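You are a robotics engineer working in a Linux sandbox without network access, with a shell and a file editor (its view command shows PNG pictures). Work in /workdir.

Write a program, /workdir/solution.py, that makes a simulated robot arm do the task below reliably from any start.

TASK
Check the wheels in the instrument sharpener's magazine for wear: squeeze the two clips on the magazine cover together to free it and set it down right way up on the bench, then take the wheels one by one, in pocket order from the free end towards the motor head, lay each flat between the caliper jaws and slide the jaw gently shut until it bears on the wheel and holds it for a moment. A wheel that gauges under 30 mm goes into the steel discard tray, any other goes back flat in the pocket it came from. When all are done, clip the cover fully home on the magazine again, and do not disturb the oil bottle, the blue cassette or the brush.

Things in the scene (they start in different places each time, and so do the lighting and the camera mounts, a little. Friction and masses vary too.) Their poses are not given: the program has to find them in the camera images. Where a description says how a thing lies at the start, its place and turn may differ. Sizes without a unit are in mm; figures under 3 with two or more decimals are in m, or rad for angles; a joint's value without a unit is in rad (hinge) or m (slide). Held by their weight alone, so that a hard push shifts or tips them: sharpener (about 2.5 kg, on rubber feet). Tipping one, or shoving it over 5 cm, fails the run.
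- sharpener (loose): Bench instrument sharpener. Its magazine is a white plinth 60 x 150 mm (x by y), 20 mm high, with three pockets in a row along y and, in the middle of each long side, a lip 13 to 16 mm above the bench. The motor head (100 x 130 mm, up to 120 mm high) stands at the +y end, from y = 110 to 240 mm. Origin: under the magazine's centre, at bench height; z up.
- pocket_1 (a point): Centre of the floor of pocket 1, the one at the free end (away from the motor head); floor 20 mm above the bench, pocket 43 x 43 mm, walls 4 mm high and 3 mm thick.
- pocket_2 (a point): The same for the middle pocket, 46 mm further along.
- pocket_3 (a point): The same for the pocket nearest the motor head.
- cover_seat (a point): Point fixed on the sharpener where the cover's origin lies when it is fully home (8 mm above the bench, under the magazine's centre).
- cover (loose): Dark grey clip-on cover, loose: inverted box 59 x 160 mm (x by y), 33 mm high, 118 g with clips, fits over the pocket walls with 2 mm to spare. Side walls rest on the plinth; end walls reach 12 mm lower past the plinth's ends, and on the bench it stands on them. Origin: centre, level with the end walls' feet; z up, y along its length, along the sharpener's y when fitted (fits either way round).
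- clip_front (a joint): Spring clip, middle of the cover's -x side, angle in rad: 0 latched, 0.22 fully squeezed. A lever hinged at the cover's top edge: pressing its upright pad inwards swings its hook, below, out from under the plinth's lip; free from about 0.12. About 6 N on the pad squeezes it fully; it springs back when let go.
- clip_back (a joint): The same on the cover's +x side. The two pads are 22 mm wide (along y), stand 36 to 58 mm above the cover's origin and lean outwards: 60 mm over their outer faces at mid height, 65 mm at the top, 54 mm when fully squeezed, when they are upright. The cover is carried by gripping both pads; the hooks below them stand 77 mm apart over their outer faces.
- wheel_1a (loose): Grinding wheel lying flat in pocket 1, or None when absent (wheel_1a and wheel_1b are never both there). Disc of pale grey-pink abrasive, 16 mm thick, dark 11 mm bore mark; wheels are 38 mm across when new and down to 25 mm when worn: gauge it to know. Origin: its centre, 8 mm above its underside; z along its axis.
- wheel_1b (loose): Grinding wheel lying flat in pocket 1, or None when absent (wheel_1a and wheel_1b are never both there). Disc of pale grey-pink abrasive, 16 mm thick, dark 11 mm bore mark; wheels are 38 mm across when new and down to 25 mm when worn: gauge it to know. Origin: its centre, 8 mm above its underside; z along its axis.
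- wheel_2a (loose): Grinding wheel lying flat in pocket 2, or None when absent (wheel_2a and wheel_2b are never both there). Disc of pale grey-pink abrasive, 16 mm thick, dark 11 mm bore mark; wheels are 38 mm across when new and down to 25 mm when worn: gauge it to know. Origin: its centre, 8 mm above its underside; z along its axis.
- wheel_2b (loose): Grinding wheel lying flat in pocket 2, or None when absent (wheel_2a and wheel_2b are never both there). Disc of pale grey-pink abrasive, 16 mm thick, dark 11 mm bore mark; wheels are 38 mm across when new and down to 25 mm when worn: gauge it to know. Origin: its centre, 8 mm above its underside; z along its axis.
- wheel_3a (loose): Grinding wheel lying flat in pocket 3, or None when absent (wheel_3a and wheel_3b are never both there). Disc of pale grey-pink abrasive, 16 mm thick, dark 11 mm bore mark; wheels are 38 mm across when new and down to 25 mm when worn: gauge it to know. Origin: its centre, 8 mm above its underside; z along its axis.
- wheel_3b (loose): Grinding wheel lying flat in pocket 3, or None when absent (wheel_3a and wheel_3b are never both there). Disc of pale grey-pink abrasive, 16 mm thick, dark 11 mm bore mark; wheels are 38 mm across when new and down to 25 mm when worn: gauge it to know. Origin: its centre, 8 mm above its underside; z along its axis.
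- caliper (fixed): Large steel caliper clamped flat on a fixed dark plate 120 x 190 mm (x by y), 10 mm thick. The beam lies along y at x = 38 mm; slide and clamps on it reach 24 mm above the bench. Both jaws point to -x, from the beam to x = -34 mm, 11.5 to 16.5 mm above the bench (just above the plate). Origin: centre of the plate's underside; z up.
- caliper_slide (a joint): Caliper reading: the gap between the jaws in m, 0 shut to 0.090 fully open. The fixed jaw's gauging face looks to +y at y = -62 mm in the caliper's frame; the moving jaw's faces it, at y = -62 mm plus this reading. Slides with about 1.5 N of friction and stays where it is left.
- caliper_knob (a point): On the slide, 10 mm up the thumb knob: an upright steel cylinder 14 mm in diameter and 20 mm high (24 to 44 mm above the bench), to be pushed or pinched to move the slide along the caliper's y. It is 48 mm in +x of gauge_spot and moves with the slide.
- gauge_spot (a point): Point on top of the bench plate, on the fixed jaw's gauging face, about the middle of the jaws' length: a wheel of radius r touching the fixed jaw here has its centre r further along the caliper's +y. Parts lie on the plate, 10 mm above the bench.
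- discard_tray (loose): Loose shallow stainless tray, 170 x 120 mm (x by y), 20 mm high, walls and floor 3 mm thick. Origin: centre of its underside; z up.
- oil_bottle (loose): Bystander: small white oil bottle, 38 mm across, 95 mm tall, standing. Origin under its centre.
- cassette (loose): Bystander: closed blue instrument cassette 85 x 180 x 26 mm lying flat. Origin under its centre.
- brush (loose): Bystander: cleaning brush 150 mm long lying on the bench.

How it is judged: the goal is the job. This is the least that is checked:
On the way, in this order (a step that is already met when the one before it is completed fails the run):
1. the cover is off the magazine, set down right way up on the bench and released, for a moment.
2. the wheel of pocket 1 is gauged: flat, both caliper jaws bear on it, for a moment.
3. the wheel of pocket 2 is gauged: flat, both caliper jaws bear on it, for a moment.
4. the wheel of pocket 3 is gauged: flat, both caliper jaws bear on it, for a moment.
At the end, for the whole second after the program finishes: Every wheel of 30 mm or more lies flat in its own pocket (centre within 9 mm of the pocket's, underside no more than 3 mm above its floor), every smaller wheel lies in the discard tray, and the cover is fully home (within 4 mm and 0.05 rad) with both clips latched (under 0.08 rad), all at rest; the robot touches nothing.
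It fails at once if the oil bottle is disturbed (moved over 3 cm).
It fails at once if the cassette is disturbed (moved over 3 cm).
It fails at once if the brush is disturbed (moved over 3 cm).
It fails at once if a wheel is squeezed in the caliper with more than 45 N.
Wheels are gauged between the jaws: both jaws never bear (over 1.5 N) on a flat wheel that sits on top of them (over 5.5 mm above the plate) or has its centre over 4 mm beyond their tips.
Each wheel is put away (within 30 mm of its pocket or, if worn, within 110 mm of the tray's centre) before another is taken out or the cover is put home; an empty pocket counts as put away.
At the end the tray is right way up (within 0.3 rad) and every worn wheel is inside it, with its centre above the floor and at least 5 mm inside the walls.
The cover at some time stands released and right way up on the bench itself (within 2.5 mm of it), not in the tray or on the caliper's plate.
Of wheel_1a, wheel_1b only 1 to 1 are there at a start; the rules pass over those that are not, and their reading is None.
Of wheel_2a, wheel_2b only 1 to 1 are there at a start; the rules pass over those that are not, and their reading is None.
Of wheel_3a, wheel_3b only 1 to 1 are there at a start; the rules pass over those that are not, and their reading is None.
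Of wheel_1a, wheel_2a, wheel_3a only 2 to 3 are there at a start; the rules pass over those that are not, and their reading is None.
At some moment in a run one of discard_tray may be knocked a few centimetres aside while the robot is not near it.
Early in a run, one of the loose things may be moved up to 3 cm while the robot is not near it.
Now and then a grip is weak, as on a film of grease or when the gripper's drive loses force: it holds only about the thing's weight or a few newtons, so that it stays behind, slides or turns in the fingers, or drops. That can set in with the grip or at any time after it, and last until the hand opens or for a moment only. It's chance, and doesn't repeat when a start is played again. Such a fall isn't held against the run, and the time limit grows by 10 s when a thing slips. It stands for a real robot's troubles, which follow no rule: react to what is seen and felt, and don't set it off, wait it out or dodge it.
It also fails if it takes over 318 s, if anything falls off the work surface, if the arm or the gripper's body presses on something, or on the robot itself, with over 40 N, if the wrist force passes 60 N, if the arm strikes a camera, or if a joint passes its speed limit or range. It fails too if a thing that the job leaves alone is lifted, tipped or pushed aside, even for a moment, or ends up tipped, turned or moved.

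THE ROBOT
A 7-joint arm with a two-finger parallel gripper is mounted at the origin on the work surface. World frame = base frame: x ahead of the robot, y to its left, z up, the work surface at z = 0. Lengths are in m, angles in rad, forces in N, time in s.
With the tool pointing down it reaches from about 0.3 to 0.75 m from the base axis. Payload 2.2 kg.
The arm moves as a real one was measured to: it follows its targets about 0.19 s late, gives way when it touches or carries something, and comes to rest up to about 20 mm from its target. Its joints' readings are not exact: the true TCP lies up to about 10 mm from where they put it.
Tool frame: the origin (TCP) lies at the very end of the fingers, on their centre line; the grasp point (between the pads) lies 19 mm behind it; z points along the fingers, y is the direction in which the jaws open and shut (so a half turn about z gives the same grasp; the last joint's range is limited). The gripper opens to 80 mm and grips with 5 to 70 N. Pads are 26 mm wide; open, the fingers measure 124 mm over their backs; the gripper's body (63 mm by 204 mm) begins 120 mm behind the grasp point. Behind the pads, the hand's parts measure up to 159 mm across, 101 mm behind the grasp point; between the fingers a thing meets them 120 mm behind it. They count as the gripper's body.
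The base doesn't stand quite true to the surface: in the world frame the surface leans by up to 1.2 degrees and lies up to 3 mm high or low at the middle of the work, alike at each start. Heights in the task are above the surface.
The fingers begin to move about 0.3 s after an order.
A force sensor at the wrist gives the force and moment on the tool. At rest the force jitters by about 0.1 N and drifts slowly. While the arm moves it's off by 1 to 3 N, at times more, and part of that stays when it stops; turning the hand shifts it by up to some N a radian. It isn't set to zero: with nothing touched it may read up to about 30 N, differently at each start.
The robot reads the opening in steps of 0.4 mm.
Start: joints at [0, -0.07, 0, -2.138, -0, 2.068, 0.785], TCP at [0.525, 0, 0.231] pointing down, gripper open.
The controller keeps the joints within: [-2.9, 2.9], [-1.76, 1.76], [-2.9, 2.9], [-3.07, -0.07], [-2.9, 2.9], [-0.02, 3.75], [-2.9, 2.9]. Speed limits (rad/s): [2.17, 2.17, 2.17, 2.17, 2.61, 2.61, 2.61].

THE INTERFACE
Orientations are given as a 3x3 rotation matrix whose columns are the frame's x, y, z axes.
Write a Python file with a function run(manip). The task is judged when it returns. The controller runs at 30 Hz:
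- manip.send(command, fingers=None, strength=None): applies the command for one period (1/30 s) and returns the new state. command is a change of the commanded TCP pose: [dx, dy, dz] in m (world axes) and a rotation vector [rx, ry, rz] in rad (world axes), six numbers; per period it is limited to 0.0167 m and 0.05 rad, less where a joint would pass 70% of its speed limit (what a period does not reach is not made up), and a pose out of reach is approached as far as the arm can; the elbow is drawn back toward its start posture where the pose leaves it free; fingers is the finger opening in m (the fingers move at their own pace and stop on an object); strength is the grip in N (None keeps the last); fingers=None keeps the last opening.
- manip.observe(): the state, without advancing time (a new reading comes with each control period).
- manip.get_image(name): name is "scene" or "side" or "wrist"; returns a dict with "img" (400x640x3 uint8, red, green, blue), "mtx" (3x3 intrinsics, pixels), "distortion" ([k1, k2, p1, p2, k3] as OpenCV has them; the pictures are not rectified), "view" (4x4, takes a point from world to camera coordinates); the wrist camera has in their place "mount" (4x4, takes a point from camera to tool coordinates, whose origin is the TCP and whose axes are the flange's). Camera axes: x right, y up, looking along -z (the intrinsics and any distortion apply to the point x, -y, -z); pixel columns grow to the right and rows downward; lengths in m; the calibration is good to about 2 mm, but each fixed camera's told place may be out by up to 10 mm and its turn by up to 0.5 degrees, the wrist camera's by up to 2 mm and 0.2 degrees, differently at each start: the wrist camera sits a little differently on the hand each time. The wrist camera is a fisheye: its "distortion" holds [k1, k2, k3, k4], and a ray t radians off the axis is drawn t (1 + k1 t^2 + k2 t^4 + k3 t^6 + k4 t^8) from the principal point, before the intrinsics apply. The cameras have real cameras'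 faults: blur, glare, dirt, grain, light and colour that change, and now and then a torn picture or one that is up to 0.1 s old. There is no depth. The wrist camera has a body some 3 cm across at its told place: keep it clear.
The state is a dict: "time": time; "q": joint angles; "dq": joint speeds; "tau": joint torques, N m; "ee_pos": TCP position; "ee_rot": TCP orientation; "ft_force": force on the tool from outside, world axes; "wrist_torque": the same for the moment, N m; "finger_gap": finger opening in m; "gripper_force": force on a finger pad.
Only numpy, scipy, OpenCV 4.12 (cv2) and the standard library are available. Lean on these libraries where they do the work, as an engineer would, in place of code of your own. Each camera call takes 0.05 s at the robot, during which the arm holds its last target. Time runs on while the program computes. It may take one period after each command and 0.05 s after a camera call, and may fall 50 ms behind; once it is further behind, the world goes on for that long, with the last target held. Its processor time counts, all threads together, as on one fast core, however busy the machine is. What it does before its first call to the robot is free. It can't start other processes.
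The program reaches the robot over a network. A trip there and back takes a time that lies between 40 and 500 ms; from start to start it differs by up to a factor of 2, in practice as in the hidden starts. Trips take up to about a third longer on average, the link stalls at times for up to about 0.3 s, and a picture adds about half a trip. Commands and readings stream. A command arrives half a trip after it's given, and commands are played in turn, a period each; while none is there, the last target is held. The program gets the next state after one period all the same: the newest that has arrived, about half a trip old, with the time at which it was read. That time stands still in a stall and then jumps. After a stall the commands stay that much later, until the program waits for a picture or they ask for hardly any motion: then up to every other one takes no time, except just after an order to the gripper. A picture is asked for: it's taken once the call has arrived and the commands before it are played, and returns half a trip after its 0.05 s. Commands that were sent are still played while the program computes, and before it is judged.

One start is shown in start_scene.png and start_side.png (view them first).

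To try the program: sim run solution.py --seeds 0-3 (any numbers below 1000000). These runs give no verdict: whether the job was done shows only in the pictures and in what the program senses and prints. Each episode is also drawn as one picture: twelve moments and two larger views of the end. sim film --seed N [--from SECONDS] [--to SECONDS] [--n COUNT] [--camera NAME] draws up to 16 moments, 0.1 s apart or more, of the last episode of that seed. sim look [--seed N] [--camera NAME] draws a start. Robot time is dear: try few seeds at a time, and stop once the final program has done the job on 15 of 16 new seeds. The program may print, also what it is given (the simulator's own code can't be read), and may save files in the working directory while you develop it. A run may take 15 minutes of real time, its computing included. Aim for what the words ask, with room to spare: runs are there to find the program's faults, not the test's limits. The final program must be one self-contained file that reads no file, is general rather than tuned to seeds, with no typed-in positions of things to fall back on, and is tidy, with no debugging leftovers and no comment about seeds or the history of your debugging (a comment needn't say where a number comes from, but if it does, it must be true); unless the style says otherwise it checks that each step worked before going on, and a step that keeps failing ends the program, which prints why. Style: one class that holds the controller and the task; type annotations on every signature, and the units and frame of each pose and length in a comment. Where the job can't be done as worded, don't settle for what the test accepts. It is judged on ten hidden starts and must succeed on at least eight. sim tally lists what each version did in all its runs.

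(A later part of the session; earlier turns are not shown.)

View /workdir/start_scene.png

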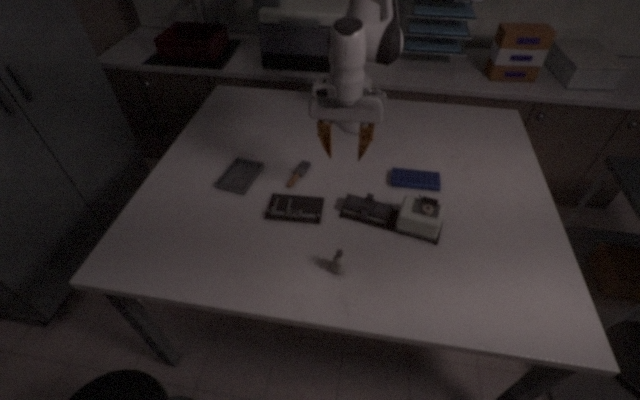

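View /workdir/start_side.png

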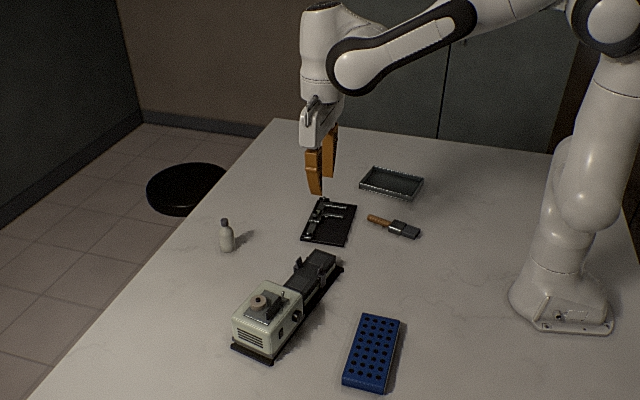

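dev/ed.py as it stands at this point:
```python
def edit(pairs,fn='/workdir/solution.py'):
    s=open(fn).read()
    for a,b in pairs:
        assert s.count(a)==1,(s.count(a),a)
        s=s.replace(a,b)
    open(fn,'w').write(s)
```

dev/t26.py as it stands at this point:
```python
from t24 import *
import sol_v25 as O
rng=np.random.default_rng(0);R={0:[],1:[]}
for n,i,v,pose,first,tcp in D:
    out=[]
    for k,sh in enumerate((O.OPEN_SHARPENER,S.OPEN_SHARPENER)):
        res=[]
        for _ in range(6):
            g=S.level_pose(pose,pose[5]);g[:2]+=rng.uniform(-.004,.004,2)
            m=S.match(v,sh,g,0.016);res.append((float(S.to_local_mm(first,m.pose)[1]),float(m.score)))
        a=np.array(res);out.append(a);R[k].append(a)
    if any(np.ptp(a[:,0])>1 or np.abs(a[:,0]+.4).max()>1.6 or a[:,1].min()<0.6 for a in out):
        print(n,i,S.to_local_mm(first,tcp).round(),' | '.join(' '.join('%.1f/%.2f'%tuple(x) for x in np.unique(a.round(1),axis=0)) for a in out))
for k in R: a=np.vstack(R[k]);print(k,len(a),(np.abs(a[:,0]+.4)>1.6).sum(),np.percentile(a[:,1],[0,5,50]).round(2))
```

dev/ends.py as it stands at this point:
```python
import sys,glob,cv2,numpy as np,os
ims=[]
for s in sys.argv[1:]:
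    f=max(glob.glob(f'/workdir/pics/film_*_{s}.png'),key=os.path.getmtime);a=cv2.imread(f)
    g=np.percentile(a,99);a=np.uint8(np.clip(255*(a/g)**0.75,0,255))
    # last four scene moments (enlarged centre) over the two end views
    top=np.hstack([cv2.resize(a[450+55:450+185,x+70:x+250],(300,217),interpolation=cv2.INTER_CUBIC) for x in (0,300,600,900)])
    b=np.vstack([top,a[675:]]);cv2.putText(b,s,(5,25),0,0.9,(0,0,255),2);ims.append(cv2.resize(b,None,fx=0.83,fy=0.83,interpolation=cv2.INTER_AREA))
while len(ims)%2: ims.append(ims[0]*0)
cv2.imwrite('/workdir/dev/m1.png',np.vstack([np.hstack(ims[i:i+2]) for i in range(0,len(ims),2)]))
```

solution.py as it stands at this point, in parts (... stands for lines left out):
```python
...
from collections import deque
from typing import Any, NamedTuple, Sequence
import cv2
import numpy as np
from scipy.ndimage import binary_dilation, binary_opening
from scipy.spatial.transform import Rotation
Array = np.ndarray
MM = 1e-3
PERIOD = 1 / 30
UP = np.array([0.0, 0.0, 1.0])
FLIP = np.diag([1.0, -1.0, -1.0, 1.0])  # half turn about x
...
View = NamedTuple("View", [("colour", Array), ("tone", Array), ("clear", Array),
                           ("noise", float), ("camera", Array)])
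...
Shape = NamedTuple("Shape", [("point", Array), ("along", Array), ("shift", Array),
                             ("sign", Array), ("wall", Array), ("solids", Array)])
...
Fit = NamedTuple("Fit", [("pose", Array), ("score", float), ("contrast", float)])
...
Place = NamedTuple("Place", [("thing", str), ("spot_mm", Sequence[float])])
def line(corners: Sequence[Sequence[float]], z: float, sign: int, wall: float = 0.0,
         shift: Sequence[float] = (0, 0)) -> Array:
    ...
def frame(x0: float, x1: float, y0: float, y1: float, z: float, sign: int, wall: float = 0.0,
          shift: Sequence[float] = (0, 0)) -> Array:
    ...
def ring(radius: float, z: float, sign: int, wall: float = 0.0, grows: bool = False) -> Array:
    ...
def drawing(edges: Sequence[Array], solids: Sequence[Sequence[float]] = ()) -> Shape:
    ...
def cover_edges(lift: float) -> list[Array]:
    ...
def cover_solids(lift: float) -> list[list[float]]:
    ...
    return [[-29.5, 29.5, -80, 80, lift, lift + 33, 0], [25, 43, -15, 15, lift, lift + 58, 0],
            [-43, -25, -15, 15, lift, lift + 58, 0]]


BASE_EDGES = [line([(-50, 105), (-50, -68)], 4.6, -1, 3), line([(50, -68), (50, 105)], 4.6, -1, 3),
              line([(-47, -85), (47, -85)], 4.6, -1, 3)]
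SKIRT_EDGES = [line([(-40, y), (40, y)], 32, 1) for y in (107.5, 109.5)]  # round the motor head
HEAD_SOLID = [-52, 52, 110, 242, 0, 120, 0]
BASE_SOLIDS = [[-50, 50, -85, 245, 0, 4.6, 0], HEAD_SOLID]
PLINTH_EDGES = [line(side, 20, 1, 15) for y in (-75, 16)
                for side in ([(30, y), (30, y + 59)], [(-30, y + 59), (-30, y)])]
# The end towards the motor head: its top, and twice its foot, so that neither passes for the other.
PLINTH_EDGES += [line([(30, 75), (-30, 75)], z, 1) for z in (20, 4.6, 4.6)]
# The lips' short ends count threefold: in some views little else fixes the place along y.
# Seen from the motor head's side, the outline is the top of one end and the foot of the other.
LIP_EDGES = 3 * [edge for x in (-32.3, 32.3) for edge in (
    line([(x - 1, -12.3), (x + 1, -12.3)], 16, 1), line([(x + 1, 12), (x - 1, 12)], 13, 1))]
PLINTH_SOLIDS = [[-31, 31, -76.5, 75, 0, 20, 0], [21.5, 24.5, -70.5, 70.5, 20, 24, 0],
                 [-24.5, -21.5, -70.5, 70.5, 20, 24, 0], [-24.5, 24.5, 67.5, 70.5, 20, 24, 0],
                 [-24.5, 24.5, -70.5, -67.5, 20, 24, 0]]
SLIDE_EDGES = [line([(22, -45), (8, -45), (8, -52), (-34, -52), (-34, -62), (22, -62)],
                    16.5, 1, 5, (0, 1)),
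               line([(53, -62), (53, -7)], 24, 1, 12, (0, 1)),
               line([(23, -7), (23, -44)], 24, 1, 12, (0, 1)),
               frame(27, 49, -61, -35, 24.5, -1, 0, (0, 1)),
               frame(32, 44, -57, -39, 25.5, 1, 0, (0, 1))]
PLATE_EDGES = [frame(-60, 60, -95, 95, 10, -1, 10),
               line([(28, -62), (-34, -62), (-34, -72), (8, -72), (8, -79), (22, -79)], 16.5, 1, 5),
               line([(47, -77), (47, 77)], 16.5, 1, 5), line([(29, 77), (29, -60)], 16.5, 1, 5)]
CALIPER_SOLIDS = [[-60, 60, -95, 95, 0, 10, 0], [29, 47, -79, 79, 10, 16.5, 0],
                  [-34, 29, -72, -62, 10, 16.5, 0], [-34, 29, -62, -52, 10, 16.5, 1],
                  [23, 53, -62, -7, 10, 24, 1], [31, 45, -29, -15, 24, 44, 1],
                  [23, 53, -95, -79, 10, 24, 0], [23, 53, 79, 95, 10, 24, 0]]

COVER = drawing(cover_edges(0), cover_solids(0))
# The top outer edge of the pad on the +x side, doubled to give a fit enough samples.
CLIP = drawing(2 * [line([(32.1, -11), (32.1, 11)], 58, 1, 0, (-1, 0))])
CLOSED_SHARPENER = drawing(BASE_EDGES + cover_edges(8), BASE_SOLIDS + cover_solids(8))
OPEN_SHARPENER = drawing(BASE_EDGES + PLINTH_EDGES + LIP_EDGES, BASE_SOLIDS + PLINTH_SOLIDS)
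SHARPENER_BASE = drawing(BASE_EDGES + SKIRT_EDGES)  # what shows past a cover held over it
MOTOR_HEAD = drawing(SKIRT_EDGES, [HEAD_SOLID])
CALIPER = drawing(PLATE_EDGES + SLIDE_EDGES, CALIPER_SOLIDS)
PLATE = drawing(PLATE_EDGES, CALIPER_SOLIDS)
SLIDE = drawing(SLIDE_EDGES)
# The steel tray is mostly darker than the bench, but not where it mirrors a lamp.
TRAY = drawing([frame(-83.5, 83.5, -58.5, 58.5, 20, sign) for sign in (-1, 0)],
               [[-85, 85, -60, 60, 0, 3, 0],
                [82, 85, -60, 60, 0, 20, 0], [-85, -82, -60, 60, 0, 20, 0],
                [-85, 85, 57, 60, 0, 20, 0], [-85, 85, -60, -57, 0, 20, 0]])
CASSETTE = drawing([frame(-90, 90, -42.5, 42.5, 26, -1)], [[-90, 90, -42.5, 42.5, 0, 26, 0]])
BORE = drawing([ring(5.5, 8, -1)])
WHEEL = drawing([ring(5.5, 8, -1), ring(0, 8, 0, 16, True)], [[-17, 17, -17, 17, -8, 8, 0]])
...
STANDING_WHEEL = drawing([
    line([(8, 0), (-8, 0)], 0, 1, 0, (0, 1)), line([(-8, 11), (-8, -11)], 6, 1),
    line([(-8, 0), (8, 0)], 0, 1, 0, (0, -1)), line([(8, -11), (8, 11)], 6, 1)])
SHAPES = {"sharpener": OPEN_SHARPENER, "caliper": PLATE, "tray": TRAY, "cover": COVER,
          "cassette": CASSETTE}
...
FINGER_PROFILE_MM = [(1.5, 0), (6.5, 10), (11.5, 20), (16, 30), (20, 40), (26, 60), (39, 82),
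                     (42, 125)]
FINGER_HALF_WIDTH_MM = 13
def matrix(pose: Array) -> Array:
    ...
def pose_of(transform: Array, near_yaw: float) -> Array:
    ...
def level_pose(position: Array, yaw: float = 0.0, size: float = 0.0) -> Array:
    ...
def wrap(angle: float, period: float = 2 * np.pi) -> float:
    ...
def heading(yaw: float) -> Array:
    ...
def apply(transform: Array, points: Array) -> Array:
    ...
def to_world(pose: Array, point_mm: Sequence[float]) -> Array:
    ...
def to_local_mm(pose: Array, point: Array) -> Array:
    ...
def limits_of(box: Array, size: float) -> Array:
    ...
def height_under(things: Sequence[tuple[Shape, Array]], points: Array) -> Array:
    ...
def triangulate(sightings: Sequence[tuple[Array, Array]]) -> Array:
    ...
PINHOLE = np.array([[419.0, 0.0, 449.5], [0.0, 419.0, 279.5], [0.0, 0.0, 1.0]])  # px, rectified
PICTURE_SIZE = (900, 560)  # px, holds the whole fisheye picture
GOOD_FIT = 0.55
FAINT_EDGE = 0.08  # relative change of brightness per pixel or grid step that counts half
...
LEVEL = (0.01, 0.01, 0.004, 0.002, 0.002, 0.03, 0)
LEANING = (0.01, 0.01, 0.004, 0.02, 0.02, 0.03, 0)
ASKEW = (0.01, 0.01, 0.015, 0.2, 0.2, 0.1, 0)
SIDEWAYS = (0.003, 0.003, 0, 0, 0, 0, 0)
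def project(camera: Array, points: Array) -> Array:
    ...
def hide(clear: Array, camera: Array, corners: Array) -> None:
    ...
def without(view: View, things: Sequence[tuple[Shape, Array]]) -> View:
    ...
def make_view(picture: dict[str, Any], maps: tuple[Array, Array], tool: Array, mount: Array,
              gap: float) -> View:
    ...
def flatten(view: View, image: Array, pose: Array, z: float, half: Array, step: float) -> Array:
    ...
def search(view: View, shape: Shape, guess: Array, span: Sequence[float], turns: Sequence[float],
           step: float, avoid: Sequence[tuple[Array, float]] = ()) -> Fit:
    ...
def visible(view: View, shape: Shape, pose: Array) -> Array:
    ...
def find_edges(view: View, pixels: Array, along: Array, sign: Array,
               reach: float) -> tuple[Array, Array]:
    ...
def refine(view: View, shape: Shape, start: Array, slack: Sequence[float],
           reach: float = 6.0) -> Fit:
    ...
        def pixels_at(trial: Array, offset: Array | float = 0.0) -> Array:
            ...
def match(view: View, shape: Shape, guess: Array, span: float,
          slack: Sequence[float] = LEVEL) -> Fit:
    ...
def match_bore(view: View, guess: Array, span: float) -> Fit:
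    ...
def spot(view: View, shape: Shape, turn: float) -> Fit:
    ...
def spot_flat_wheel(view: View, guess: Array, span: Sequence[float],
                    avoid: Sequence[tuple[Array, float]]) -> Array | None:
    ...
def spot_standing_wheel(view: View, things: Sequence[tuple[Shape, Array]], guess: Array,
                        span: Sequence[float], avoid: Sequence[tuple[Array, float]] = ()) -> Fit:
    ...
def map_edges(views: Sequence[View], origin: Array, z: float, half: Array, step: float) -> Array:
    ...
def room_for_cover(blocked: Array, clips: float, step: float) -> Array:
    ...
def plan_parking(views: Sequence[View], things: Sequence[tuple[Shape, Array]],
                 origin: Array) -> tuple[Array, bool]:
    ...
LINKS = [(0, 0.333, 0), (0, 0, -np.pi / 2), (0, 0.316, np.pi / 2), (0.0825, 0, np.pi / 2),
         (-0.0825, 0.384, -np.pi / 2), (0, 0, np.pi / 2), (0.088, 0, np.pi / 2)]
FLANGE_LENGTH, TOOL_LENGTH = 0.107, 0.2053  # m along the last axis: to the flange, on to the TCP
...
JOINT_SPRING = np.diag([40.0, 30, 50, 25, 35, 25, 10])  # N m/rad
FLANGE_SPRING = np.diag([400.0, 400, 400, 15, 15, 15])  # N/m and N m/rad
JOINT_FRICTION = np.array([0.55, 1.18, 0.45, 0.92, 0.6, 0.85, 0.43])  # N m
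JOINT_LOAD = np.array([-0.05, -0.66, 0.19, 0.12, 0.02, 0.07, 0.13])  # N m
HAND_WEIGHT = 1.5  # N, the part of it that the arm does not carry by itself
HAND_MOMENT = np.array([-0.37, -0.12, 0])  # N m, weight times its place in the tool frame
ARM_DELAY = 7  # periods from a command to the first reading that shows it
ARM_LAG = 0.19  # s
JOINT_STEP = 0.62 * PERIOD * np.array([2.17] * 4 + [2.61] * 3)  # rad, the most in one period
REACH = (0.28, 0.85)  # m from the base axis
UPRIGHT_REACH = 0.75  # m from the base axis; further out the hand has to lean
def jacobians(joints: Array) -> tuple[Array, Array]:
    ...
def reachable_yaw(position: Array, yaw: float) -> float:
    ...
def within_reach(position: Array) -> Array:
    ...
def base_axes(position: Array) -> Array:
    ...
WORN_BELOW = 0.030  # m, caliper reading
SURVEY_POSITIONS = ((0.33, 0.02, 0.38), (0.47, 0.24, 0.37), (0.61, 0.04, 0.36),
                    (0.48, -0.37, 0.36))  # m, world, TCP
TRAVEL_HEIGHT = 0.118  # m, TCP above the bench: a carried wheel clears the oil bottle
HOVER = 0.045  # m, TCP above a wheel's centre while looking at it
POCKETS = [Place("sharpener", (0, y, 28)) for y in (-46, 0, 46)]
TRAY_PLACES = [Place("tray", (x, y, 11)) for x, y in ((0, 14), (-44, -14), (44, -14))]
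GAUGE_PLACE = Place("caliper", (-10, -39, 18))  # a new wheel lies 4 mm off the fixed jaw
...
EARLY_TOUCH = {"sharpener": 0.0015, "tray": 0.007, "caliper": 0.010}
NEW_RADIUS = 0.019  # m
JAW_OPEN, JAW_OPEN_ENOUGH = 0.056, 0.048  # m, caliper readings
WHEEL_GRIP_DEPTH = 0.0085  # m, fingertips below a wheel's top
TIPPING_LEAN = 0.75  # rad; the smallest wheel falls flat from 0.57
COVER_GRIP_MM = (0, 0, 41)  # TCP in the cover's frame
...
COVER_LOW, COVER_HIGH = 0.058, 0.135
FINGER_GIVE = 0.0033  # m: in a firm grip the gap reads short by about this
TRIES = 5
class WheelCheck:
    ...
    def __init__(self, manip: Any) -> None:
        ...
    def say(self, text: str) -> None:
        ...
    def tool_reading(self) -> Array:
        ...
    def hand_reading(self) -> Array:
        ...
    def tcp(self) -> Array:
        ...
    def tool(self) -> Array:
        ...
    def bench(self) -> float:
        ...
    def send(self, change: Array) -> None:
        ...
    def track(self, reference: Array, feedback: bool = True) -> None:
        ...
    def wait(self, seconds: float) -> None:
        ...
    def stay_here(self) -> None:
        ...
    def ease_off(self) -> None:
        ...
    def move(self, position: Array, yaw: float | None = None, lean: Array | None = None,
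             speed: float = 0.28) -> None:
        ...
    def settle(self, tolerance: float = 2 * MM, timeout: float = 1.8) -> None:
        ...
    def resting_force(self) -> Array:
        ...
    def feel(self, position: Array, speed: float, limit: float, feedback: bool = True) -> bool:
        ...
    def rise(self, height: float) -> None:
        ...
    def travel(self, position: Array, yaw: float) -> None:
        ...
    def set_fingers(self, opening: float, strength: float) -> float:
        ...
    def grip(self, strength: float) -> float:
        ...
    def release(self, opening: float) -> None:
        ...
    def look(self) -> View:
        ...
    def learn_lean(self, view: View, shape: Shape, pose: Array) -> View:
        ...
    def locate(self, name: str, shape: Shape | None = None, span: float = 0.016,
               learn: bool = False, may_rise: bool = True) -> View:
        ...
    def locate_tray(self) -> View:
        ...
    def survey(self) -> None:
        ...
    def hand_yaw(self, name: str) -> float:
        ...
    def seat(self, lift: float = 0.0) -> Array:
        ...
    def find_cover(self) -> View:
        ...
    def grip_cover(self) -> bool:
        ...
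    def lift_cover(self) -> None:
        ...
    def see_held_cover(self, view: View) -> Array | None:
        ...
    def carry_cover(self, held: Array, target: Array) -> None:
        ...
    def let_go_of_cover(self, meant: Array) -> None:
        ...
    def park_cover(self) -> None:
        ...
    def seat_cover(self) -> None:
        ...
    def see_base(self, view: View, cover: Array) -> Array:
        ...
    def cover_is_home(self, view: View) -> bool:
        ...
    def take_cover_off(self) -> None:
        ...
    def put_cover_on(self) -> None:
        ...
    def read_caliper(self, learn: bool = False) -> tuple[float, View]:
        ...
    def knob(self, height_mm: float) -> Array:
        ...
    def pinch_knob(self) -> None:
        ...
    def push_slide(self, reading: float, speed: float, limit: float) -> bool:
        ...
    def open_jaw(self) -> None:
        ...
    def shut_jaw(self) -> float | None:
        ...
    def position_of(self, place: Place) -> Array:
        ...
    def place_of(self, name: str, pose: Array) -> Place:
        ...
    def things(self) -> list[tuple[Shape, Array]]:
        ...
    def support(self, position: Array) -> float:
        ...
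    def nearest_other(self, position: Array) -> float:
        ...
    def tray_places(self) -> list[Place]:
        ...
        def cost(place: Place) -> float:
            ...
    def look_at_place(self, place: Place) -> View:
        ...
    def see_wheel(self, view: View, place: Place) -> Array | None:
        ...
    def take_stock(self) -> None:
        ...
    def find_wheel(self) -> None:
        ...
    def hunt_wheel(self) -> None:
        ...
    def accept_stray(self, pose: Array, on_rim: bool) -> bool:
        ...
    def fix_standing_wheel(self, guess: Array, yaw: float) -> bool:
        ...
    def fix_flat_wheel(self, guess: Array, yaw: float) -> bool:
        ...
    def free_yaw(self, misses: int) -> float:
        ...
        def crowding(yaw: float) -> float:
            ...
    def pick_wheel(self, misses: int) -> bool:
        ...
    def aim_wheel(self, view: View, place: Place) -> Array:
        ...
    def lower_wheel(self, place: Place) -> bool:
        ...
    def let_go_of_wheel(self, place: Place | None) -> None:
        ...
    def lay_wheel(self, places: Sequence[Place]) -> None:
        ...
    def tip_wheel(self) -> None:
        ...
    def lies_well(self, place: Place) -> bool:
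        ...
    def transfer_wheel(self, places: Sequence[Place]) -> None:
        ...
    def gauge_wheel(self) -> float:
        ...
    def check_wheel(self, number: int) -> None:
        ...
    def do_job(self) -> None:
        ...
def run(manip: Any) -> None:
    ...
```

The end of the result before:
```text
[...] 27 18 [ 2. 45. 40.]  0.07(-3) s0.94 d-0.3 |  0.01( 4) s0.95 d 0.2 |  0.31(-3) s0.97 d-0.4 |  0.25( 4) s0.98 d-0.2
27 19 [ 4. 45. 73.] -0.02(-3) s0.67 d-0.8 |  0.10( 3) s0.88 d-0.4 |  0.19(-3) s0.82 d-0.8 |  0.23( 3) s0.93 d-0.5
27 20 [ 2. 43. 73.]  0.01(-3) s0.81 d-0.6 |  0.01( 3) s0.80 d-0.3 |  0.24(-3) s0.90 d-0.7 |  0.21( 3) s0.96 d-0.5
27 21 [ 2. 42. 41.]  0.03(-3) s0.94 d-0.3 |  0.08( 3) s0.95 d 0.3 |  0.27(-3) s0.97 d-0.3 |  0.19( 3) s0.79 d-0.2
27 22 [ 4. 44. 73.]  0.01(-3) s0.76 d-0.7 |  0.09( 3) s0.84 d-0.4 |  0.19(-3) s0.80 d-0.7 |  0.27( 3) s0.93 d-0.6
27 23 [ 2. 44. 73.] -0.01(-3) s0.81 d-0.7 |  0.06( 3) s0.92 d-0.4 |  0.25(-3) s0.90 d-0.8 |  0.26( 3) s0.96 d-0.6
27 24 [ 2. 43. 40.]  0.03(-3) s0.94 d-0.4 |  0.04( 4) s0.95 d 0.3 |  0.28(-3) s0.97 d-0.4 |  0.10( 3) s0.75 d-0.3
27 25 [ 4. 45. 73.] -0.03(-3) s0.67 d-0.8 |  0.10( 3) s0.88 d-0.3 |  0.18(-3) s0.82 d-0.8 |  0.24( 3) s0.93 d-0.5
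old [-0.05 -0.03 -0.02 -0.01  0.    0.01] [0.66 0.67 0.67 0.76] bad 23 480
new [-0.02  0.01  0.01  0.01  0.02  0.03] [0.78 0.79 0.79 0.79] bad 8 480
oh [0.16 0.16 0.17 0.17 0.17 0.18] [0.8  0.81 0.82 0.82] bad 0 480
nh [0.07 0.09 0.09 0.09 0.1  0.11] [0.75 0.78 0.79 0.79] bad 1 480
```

```bash
cd /workdir/dev; cp sol_v25.py ../solution.py; python3 t8.py 2 4 6 7 10 12 21 22 25 26 27 > before.txt 2>&1; python3 - <<'E'
from ed import edit
edit([('''HEAD_SOLID = [-52, 52, 110, 242, 0, 120, 0]
BASE_SOLIDS = [[-50, 50, -85, 245, 0, 4.6, 0], HEAD_SOLID]
''','''# From over the motor head, its front edge tells the top of the plinth's end from the foot.
HEAD_EDGES = [line([(-40, 110), (40, 110)], 80, 1, 80)]
HEAD_SOLIDS = [[-52, 52, 110, 242, 0, 80, 0], [-52, 52, 125, 242, 0, 120, 0]]
BASE_SOLIDS = [[-50, 50, -85, 245, 0, 4.6, 0], *HEAD_SOLIDS]
'''),
('''OPEN_SHARPENER = drawing(BASE_EDGES + PLINTH_EDGES + LIP_EDGES, BASE_SOLIDS + PLINTH_SOLIDS)
''','''OPEN_SHARPENER = drawing(BASE_EDGES + PLINTH_EDGES + LIP_EDGES + HEAD_EDGES,
                         BASE_SOLIDS + PLINTH_SOLIDS)
'''),
('drawing(SKIRT_EDGES, [HEAD_SOLID])','drawing(SKIRT_EDGES, HEAD_SOLIDS)')])
E
python3 t8.py 2 4 6 7 10 12 21 22 25 26 27 > after.txt 2>&1; cat after.txt | cut -c1-220; echo; diff before.txt after.txt | cut -c1-220; python3 t26.py; python3 -m pyflakes ../solution.py; awk 'length>100' ../solution.py
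```

```text
2 cali [ 0.52 -0.16  0.05] 0.68 shar [0.63 0.2  0.05] 0.62 cass [0.35 0.29 1.52] 0.52 tray [ 0.43 -0.46 -1.49] 0.51 True [-128.    0.    0.] 0.95
4 cali [ 0.45 -0.06  0.16] 0.65 shar [ 0.62  0.03 -0.19] 0.61 cass [0.35 0.27 1.28] 0.62 tray [ 0.53 -0.37  0.03] 0.58 True [ 108. -188.    0.] 0.98
6 cali [ 0.58 -0.05  0.  ] 0.72 shar [ 0.6   0.21 -0.19] 0.69 cass [0.38 0.26 1.23] 0.7 tray [ 0.47 -0.49 -1.57] 0.6 True [-124. -120.    0.] 0.99
7 cali [ 0.51 -0.07  0.08] 0.71 shar [0.64 0.13 0.06] 0.67 cass [0.35 0.26 1.55] 0.67 tray [ 0.42 -0.42  0.51] 0.63 True [-284.  -92.    0.] 0.99
10 cali [ 0.67 -0.17 -0.16] 0.67 shar [ 0.63  0.09 -0.11] 0.64 cass [ 0.4   0.26 -1.25] 0.66 tray [ 0.4  -0.34  0.75] 0.69 True [-128.  -32.    0.] 0.97
12 cali [ 0.58 -0.19 -0.19] 0.67 shar [0.59 0.06 0.13] 0.68 cass [ 0.34  0.27 -1.28] 0.72 tray [ 0.48 -0.42 -0.85] 0.59 True [-128.    0.    0.] 1.23
21 cali [ 0.55 -0.21  0.16] 0.67 shar [ 0.56  0.02 -0.21] 0.59 cass [ 0.38  0.3  -1.49] 0.55 tray [ 0.45 -0.47 -0.93] 0.46 True [-128.    0.    0.] 1.25
22 cali [ 0.68 -0.06  0.  ] 0.65 shar [0.53 0.22 0.03] 0.68 cass [0.37 0.26 1.55] 0.7 tray [ 0.41 -0.39  0.59] 0.62 True [128.   0.   0.] 1.26
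25 cali [ 0.59 -0.22 -0.19] 0.69 shar [0.64 0.16 0.  ] 0.6 cass [0.34 0.3  1.42] 0.69 tray [ 0.54 -0.47 -0.85] 0.62 True [-128.    0.    0.] 1.22
26 cali [ 0.47 -0.22 -0.11] 0.71 shar [0.6  0.09 0.06] 0.67 cass [ 0.33  0.29 -1.52] 0.71 tray [ 0.4  -0.45 -1.09] 0.53 True [-128.    0.    0.] 1.24
27 cali [ 0.65 -0.19  0.08] 0.6 shar [0.62 0.14 0.19] 0.65 cass [ 0.4   0.29 -1.46] 0.71 tray [ 0.4  -0.46  1.15] 0.59 True [-156.  -28.    0.] 1.27

1,11c1,11
< 2 cali [ 0.52 -0.16  0.05] 0.68 shar [0.63 0.2  0.05] 0.62 cass [0.35 0.29 1.52] 0.52 tray [ 0.43 -0.46 -1.49] 0.51 True [-128.    0.    0.] 0.99
< 4 cali [ 0.45 -0.06  0.16] 0.65 shar [ 0.62  0.03 -0.19] 0.61 cass [0.35 0.27 1.28] 0.62 tray [ 0.53 -0.37  0.03] 0.58 True [ 108. -188.    0.] 0.99
< 6 cali [ 0.58 -0.05  0.  ] 0.72 shar [ 0.6   0.21 -0.19] 0.69 cass [0.38 0.26 1.23] 0.7 tray [ 0.47 -0.49 -1.57] 0.6 True [-124. -120.    0.] 0.94
< 7 cali [ 0.51 -0.07  0.08] 0.71 shar [0.64 0.13 0.06] 0.67 cass [0.35 0.26 1.55] 0.67 tray [ 0.42 -0.42  0.51] 0.63 True [-284.  -92.    0.] 0.96
< 10 cali [ 0.67 -0.17 -0.16] 0.67 shar [ 0.63  0.09 -0.11] 0.64 cass [ 0.4   0.26 -1.25] 0.66 tray [ 0.4  -0.34  0.75] 0.69 True [-128.  -32.    0.] 0.94
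< 12 cali [ 0.58 -0.19 -0.19] 0.67 shar [0.59 0.06 0.13] 0.68 cass [ 0.34  0.27 -1.28] 0.72 tray [ 0.48 -0.42 -0.85] 0.59 True [-128.    0.    0.] 1.24
< 21 cali [ 0.55 -0.21  0.16] 0.67 shar [ 0.56  0.02 -0.21] 0.59 cass [ 0.38  0.3  -1.49] 0.55 tray [ 0.45 -0.47 -0.93] 0.46 True [-128.    0.    0.] 1.22
< 22 cali [ 0.68 -0.06  0.  ] 0.65 shar [0.53 0.22 0.03] 0.68 cass [0.37 0.26 1.55] 0.7 tray [ 0.41 -0.39  0.59] 0.62 True [128.   0.   0.] 1.25
< 25 cali [ 0.59 -0.22 -0.19] 0.69 shar [0.64 0.16 0.  ] 0.6 cass [0.34 0.3  1.42] 0.69 tray [ 0.54 -0.47 -0.85] 0.62 True [-128.    0.    0.] 1.26
< 26 cali [ 0.47 -0.22 -0.11] 0.71 shar [0.6  0.09 0.06] 0.67 cass [ 0.33  0.29 -1.52] 0.71 tray [ 0.4  -0.45 -1.09] 0.53 True [-128.    0.    0.] 1.27
< 27 cali [ 0.65 -0.19  0.08] 0.6 shar [0.62 0.14 0.19] 0.65 cass [ 0.4   0.29 -1.46] 0.71 tray [ 0.4  -0.46  1.15] 0.59 True [-156.  -28.    0.] 1.23
---
> 2 cali [ 0.52 -0.16  0.05] 0.68 shar [0.63 0.2  0.05] 0.62 cass [0.35 0.29 1.52] 0.52 tray [ 0.43 -0.46 -1.49] 0.51 True [-128.    0.    0.] 0.95
> 4 cali [ 0.45 -0.06  0.16] 0.65 shar [ 0.62  0.03 -0.19] 0.61 cass [0.35 0.27 1.28] 0.62 tray [ 0.53 -0.37  0.03] 0.58 True [ 108. -188.    0.] 0.98
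> 6 cali [ 0.58 -0.05  0.  ] 0.72 shar [ 0.6   0.21 -0.19] 0.69 cass [0.38 0.26 1.23] 0.7 tray [ 0.47 -0.49 -1.57] 0.6 True [-124. -120.    0.] 0.99
> 7 cali [ 0.51 -0.07  0.08] 0.71 shar [0.64 0.13 0.06] 0.67 cass [0.35 0.26 1.55] 0.67 tray [ 0.42 -0.42  0.51] 0.63 True [-284.  -92.    0.] 0.99
> 10 cali [ 0.67 -0.17 -0.16] 0.67 shar [ 0.63  0.09 -0.11] 0.64 cass [ 0.4   0.26 -1.25] 0.66 tray [ 0.4  -0.34  0.75] 0.69 True [-128.  -32.    0.] 0.97
> 12 cali [ 0.58 -0.19 -0.19] 0.67 shar [0.59 0.06 0.13] 0.68 cass [ 0.34  0.27 -1.28] 0.72 tray [ 0.48 -0.42 -0.85] 0.59 True [-128.    0.    0.] 1.23
> 21 cali [ 0.55 -0.21  0.16] 0.67 shar [ 0.56  0.02 -0.21] 0.59 cass [ 0.38  0.3  -1.49] 0.55 tray [ 0.45 -0.47 -0.93] 0.46 True [-128.    0.    0.] 1.25
> 22 cali [ 0.68 -0.06  0.  ] 0.65 shar [0.53 0.22 0.03] 0.68 cass [0.37 0.26 1.55] 0.7 tray [ 0.41 -0.39  0.59] 0.62 True [128.   0.   0.] 1.26
> 25 cali [ 0.59 -0.22 -0.19] 0.69 shar [0.64 0.16 0.  ] 0.6 cass [0.34 0.3  1.42] 0.69 tray [ 0.54 -0.47 -0.85] 0.62 True [-128.    0.    0.] 1.22
> 26 cali [ 0.47 -0.22 -0.11] 0.71 shar [0.6  0.09 0.06] 0.67 cass [ 0.33  0.29 -1.52] 0.71 tray [ 0.4  -0.45 -1.09] 0.53 True [-128.    0.    0.] 1.24
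> 27 cali [ 0.65 -0.19  0.08] 0.6 shar [0.62 0.14 0.19] 0.65 cass [ 0.4   0.29 -1.46] 0.71 tray [ 0.4  -0.46  1.15] 0.59 True [-156.  -28.    0.] 1.27
2 23 [ 2. -3. 73.] -4.1/1.00 | -4.2/1.00 -4.1/1.00
2 30 [ 3. -3. 72.] -2.6/0.90 | -2.6/0.90
9 17 [-0. -0. 73.] -17.6/0.50 7.2/0.50 | -17.6/0.50 -17.6/0.60 7.2/0.50
25 18 [-0. -0. 73.] -21.5/0.40 -21.2/0.40 5.6/0.70 5.7/0.70 5.9/0.60 | -21.2/0.40 5.7/0.70 5.8/0.60 5.8/0.70 5.9/0.60
27 16 [ 0. 47. 72.] -3.7/0.90 | -0.7/0.80
27 19 [ 4. 45. 73.] -3.8/0.80 -0.8/0.70 | -0.8/0.80
27 23 [ 2. 44. 73.] -3.7/0.90 -0.7/0.80 | -0.8/0.90
27 25 [ 4. 45. 73.] -3.7/0.90 | -0.8/0.80
0 504 45 [0.36 0.76 0.94]
1 504 24 [0.38 0.82 0.95]
```

```bash
cd /workdir; md5sum solution.py; sim run solution.py --seeds 500-503 | grep -v ' at \[.*turned' | tee dev/val500.txt; python3 dev/ends.py 500 501 502 503; sim tally | tail -1
```

View /workdir/dev/m1.png

```text
cce7183791b9db8178f5f882c679de1c  solution.py
seed 500: ran (189.53 s, 3.84 s of it while the program computed)
  peaks (forces smoothed over 0.04 s; joint_speed as a share of its limit): {'wrist_N': 8.1, 'joint_speed': 0.54}
  printed:
     32.3 s  the cover stands on the bench
     59.2 s  the jaw is pushed on the wheel with 7.8 N at 36.3 mm
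     78.8 s  wheel 1 gauged 36.3 mm and is put away in the sharpener, at [  0.2 -46.3] mm in its frame
    103.8 s  the jaw is pushed on the wheel with 7.6 N at 27.2 mm
    122.6 s  wheel 2 gauged 27.2 mm and is put away in the tray, at [-1.6 11.8] mm in its frame
    149.8 s  the jaw is pushed on the wheel with 7.4 N at 38.3 mm
    169.5 s  wheel 3 gauged 38.3 mm and is put away in the sharpener, at [ 0.2 45.7] mm in its frame
    188.1 s  the cover is [ 0.3 -0.1 -0.6] mm from home, its clips are pressed in by [ 0.3 -0.3] mm
    188.1 s  done
seed 501: ran (191.86 s, 3.96 s of it while the program computed)
  peaks (forces smoothed over 0.04 s; joint_speed as a share of its limit): {'wrist_N': 8.33, 'joint_speed': 0.57}
  printed:
     32.3 s  the cover stands on the bench
     60.5 s  the jaw is pushed on the wheel with 8.3 N at 36.3 mm
     80.9 s  wheel 1 gauged 36.3 mm and is put away in the sharpener, at [  0.3 -46. ] mm in its frame
    105.1 s  the jaw is pushed on the wheel with 7.6 N at 34.4 mm
    125.8 s  wheel 2 gauged 34.4 mm and is put away in the sharpener, at [0.  0.1] mm in its frame
    150.7 s  the jaw is pushed on the wheel with 7.9 N at 25.3 mm
    168.7 s  wheel 3 gauged 25.3 mm and is put away in the tray, at [-52.5 -16.2] mm in its frame
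    190.4 s  the cover is [ 0.8 -0.  -0.5] mm from home, its clips are pressed in by [ 0.1 -0.1] mm
    190.4 s  done
seed 502: ran (197.54 s, 3.5 s of it while the program computed)
  peaks (forces smoothed over 0.04 s; joint_speed as a share of its limit): {'wrist_N': 8.14, 'joint_speed': 0.56}
  printed:
     32.4 s  the cover stands on the bench
     60.1 s  the jaw is pushed on the wheel with 7.2 N at 26.1 mm
     79.2 s  wheel 1 gauged 26.1 mm and is put away in the tray, at [-42.2 -15. ] mm in its frame
    107.6 s  the jaw is pushed on the wheel with 7.3 N at 27.2 mm
    126.4 s  wheel 2 gauged 27.2 mm and is put away in the tray, at [ 1.7 11.8] mm in its frame
    154.7 s  the jaw is pushed on the wheel with 7.0 N at 25.1 mm
    174.1 s  wheel 3 gauged 25.1 mm and is put away in the tray, at [ 56.  -15.3] mm in its frame
    196.1 s  the cover is [-1.2  0.4  1.3] mm from home, its clips are pressed in by [ 0.6 -0.2] mm
    196.1 s  done
seed 503: ran (190.85 s, 4.16 s of it while the program computed)
  peaks (forces smoothed over 0.04 s; joint_speed as a share of its limit): {'wrist_N': 8.58, 'joint_speed': 0.57}
  printed:
     32.1 s  the cover stands on the bench
     59.3 s  the jaw is pushed on the wheel with 7.8 N at 36.2 mm
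     79.7 s  wheel 1 gauged 36.2 mm and is put away in the sharpener, at [  0.3 -45.9] mm in its frame
    105.2 s  the jaw is pushed on the wheel with 7.7 N at 34.2 mm
    125.4 s  wheel 2 gauged 34.2 mm and is put away in the sharpener, at [ 1.1 -0.4] mm in its frame
    150.4 s  the jaw is pushed on the wheel with 7.3 N at 38.3 mm
    171.7 s  wheel 3 gauged 38.3 mm and is put away in the sharpener, at [ 0.8 46. ] mm in its frame
    189.4 s  the cover is [ 1.  -0.2 -0.2] mm from home, its clips are pressed in by [-0.1  0. ] mm
    189.4 s  done
seed 500 drawn, picture: /workdir/pics/film_62_500.png
seed 501 drawn, picture: /workdir/pics/film_62_501.png
seed 502 drawn, picture: /workdir/pics/film_62_502.png
seed 503 drawn, picture: /workdir/pics/film_62_503.png
4 run
version 27, solution.py as it stands: 4 runs, on seeds 500-503; peak wrist force 9 N, highest fall 0 mm, largest shift of a thing to be left alone 0 mm
```

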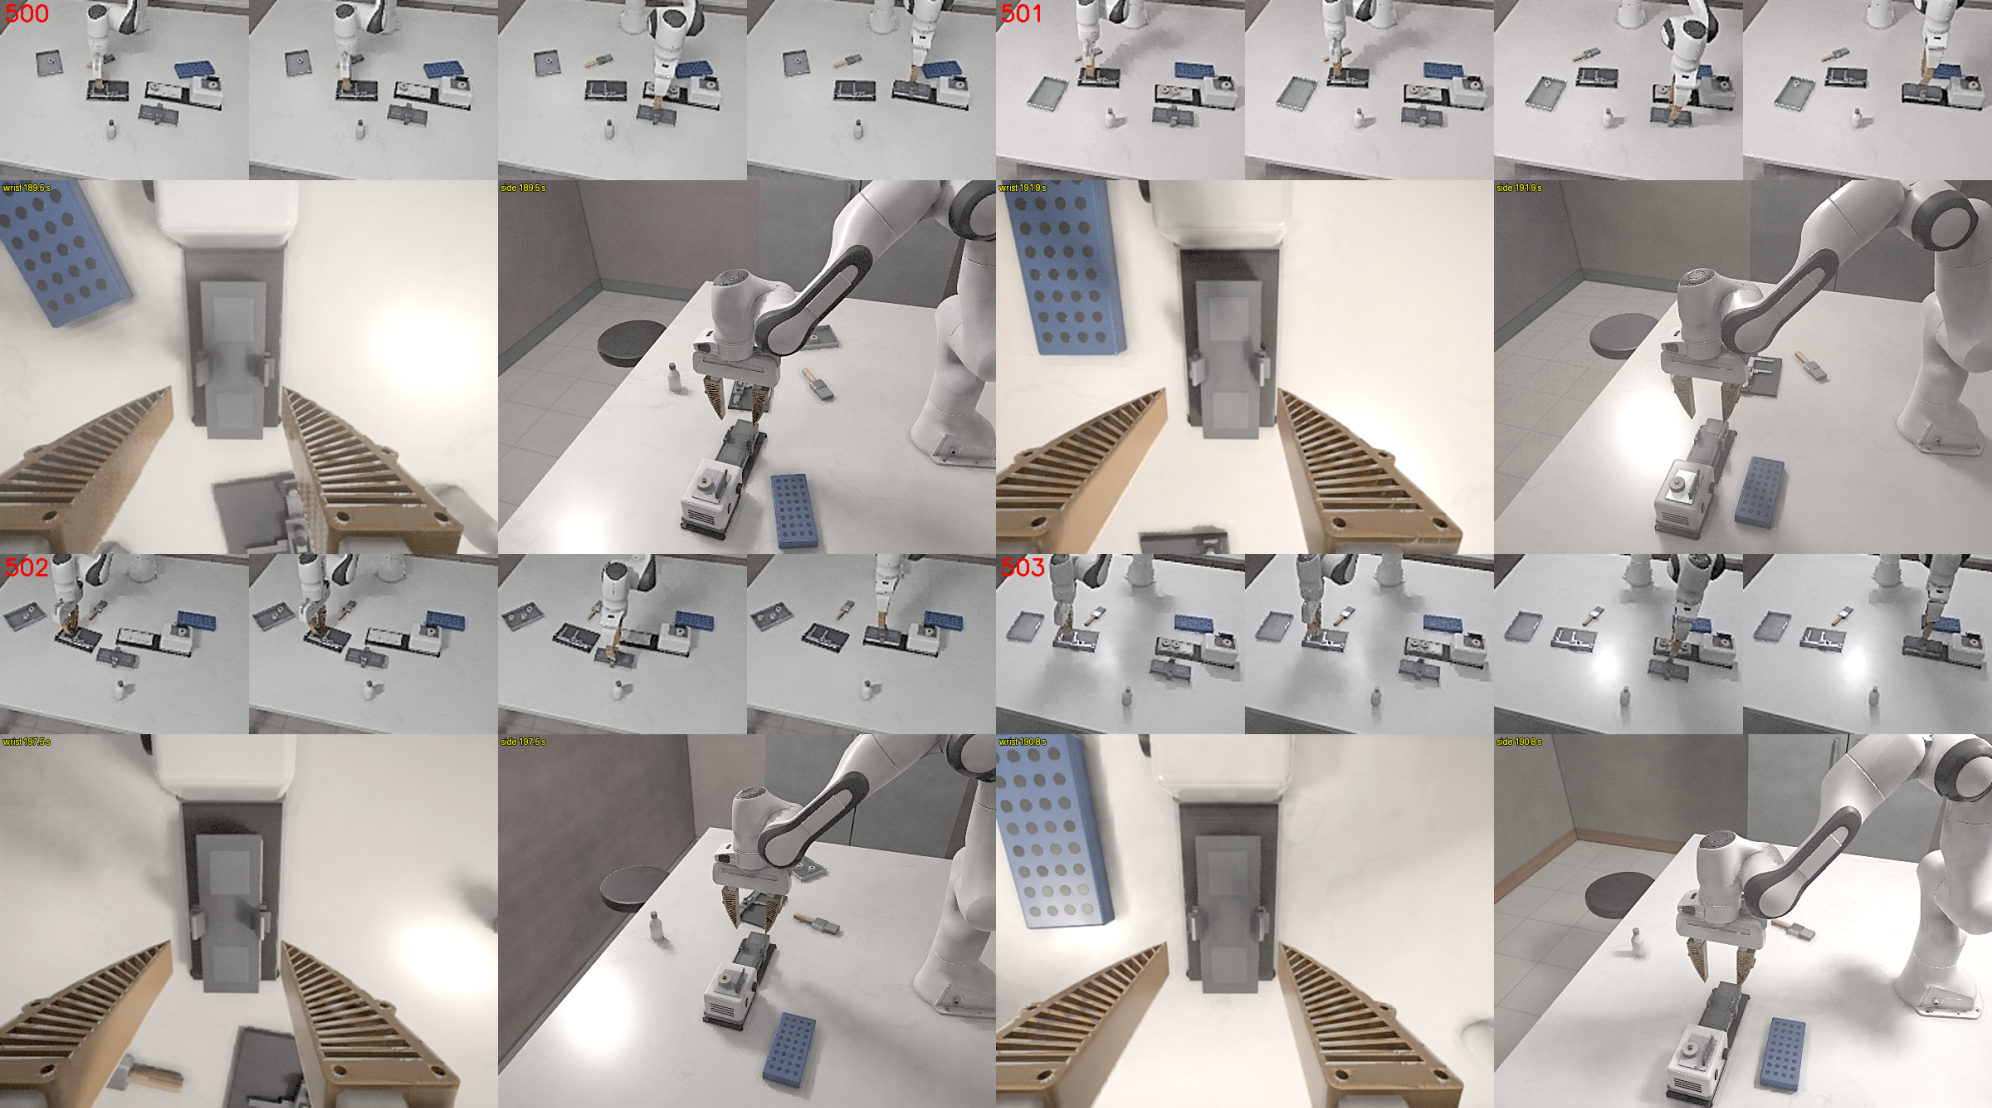

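```bash
cd /workdir; sim run solution.py --seeds 504-507 | grep -v ' at \[.*turned' | tee dev/val504.txt; python3 dev/ends.py 504 505 506 507; sim tally | tail -1
```

View /workdir/dev/m1.png

```text
seed 504: ran (156.44 s, 3.4 s of it while the program computed)
  peaks (forces smoothed over 0.04 s; joint_speed as a share of its limit): {'wrist_N': 9.04, 'joint_speed': 0.57}
  printed:
     42.1 s  the cover stands on the bench
     71.4 s  the jaw is pushed on the wheel with 7.0 N at 26.3 mm
     89.5 s  wheel 1 gauged 26.3 mm and is put away in the tray, at [-0.1 11.6] mm in its frame
    117.8 s  the jaw is pushed on the wheel with 7.4 N at 27.3 mm
    135.7 s  wheel 2 gauged 27.3 mm and is put away in the tray, at [ 42.  -15.3] mm in its frame
    135.7 s  pocket 3 is empty
    155.0 s  the cover is [ 0.8  0.3 -0.1] mm from home, its clips are pressed in by [ 0.  -0.1] mm
    155.0 s  done
seed 505: ran (200.54 s, 4.47 s of it while the program computed)
  peaks (forces smoothed over 0.04 s; joint_speed as a share of its limit): {'wrist_N': 8.77, 'joint_speed': 0.55}
  printed:
     40.9 s  the cover stands on the bench
     67.9 s  the jaw is pushed on the wheel with 8.1 N at 26.2 mm
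     85.9 s  wheel 1 gauged 26.2 mm and is put away in the tray, at [-38.8 -24.3] mm in its frame
    113.4 s  the jaw is pushed on the wheel with 7.7 N at 34.3 mm
    132.4 s  wheel 2 gauged 34.3 mm and is put away in the sharpener, at [-0.1 -0.2] mm in its frame
    157.1 s  the jaw is pushed on the wheel with 7.7 N at 38.3 mm
    179.5 s  wheel 3 gauged 38.3 mm and is put away in the sharpener, at [ 0.7 44.6] mm in its frame
    199.1 s  the cover is [ 0.5 -2.7 -0.7] mm from home, its clips are pressed in by [ 0.3 -0.6] mm
    199.1 s  done
seed 506: ran (158.58 s, 3.87 s of it while the program computed)
  peaks (forces smoothed over 0.04 s; joint_speed as a share of its limit): {'wrist_N': 8.19, 'joint_speed': 0.57}
  printed:
     40.7 s  the cover stands on the bench
     44.2 s  pocket 1 is empty
     69.2 s  the jaw is pushed on the wheel with 8.0 N at 34.2 mm
     89.9 s  wheel 2 gauged 34.2 mm and is put away in the sharpener, at [-0.  -0.4] mm in its frame
    115.0 s  the jaw is pushed on the wheel with 7.8 N at 38.4 mm
    135.4 s  wheel 3 gauged 38.4 mm and is put away in the sharpener, at [-0.  45.6] mm in its frame
    157.2 s  the cover is [ 0.6 -0.1 -0.1] mm from home, its clips are pressed in by [ 0.  -0.1] mm
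    157.2 s  done
seed 507: ran (170.37 s, 3.98 s of it while the program computed)
  peaks (forces smoothed over 0.04 s; joint_speed as a share of its limit): {'wrist_N': 8.36, 'joint_speed': 0.58}
  printed:
     40.3 s  the cover stands on the bench
     68.9 s  the jaw is pushed on the wheel with 7.1 N at 36.4 mm
     88.8 s  wheel 1 gauged 36.4 mm and is put away in the sharpener, at [ -0.1 -46.2] mm in its frame
    113.2 s  the jaw is pushed on the wheel with 7.2 N at 34.4 mm
    130.4 s  the wheel did not come all the way down
    137.5 s  found the wheel flat at [0.632 0.238 0.031] m
    149.9 s  wheel 2 gauged 34.4 mm and is put away in the sharpener, at [-0.2  0.2] mm in its frame
    149.9 s  pocket 3 is empty
    169.0 s  the cover is [-0.1 -0.4 -1.3] mm from home, its clips are pressed in by [ 0.1 -0.4] mm
    169.0 s  done
seed 504 drawn, picture: /workdir/pics/film_66_504.png
seed 505 drawn, picture: /workdir/pics/film_66_505.png
seed 506 drawn, picture: /workdir/pics/film_66_506.png
seed 507 drawn, picture: /workdir/pics/film_66_507.png
4 run
version 27, solution.py as it stands: 8 runs, on seeds 500-507; peak wrist force 9 N, highest fall 0 mm, largest shift of a thing to be left alone 0 mm
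```

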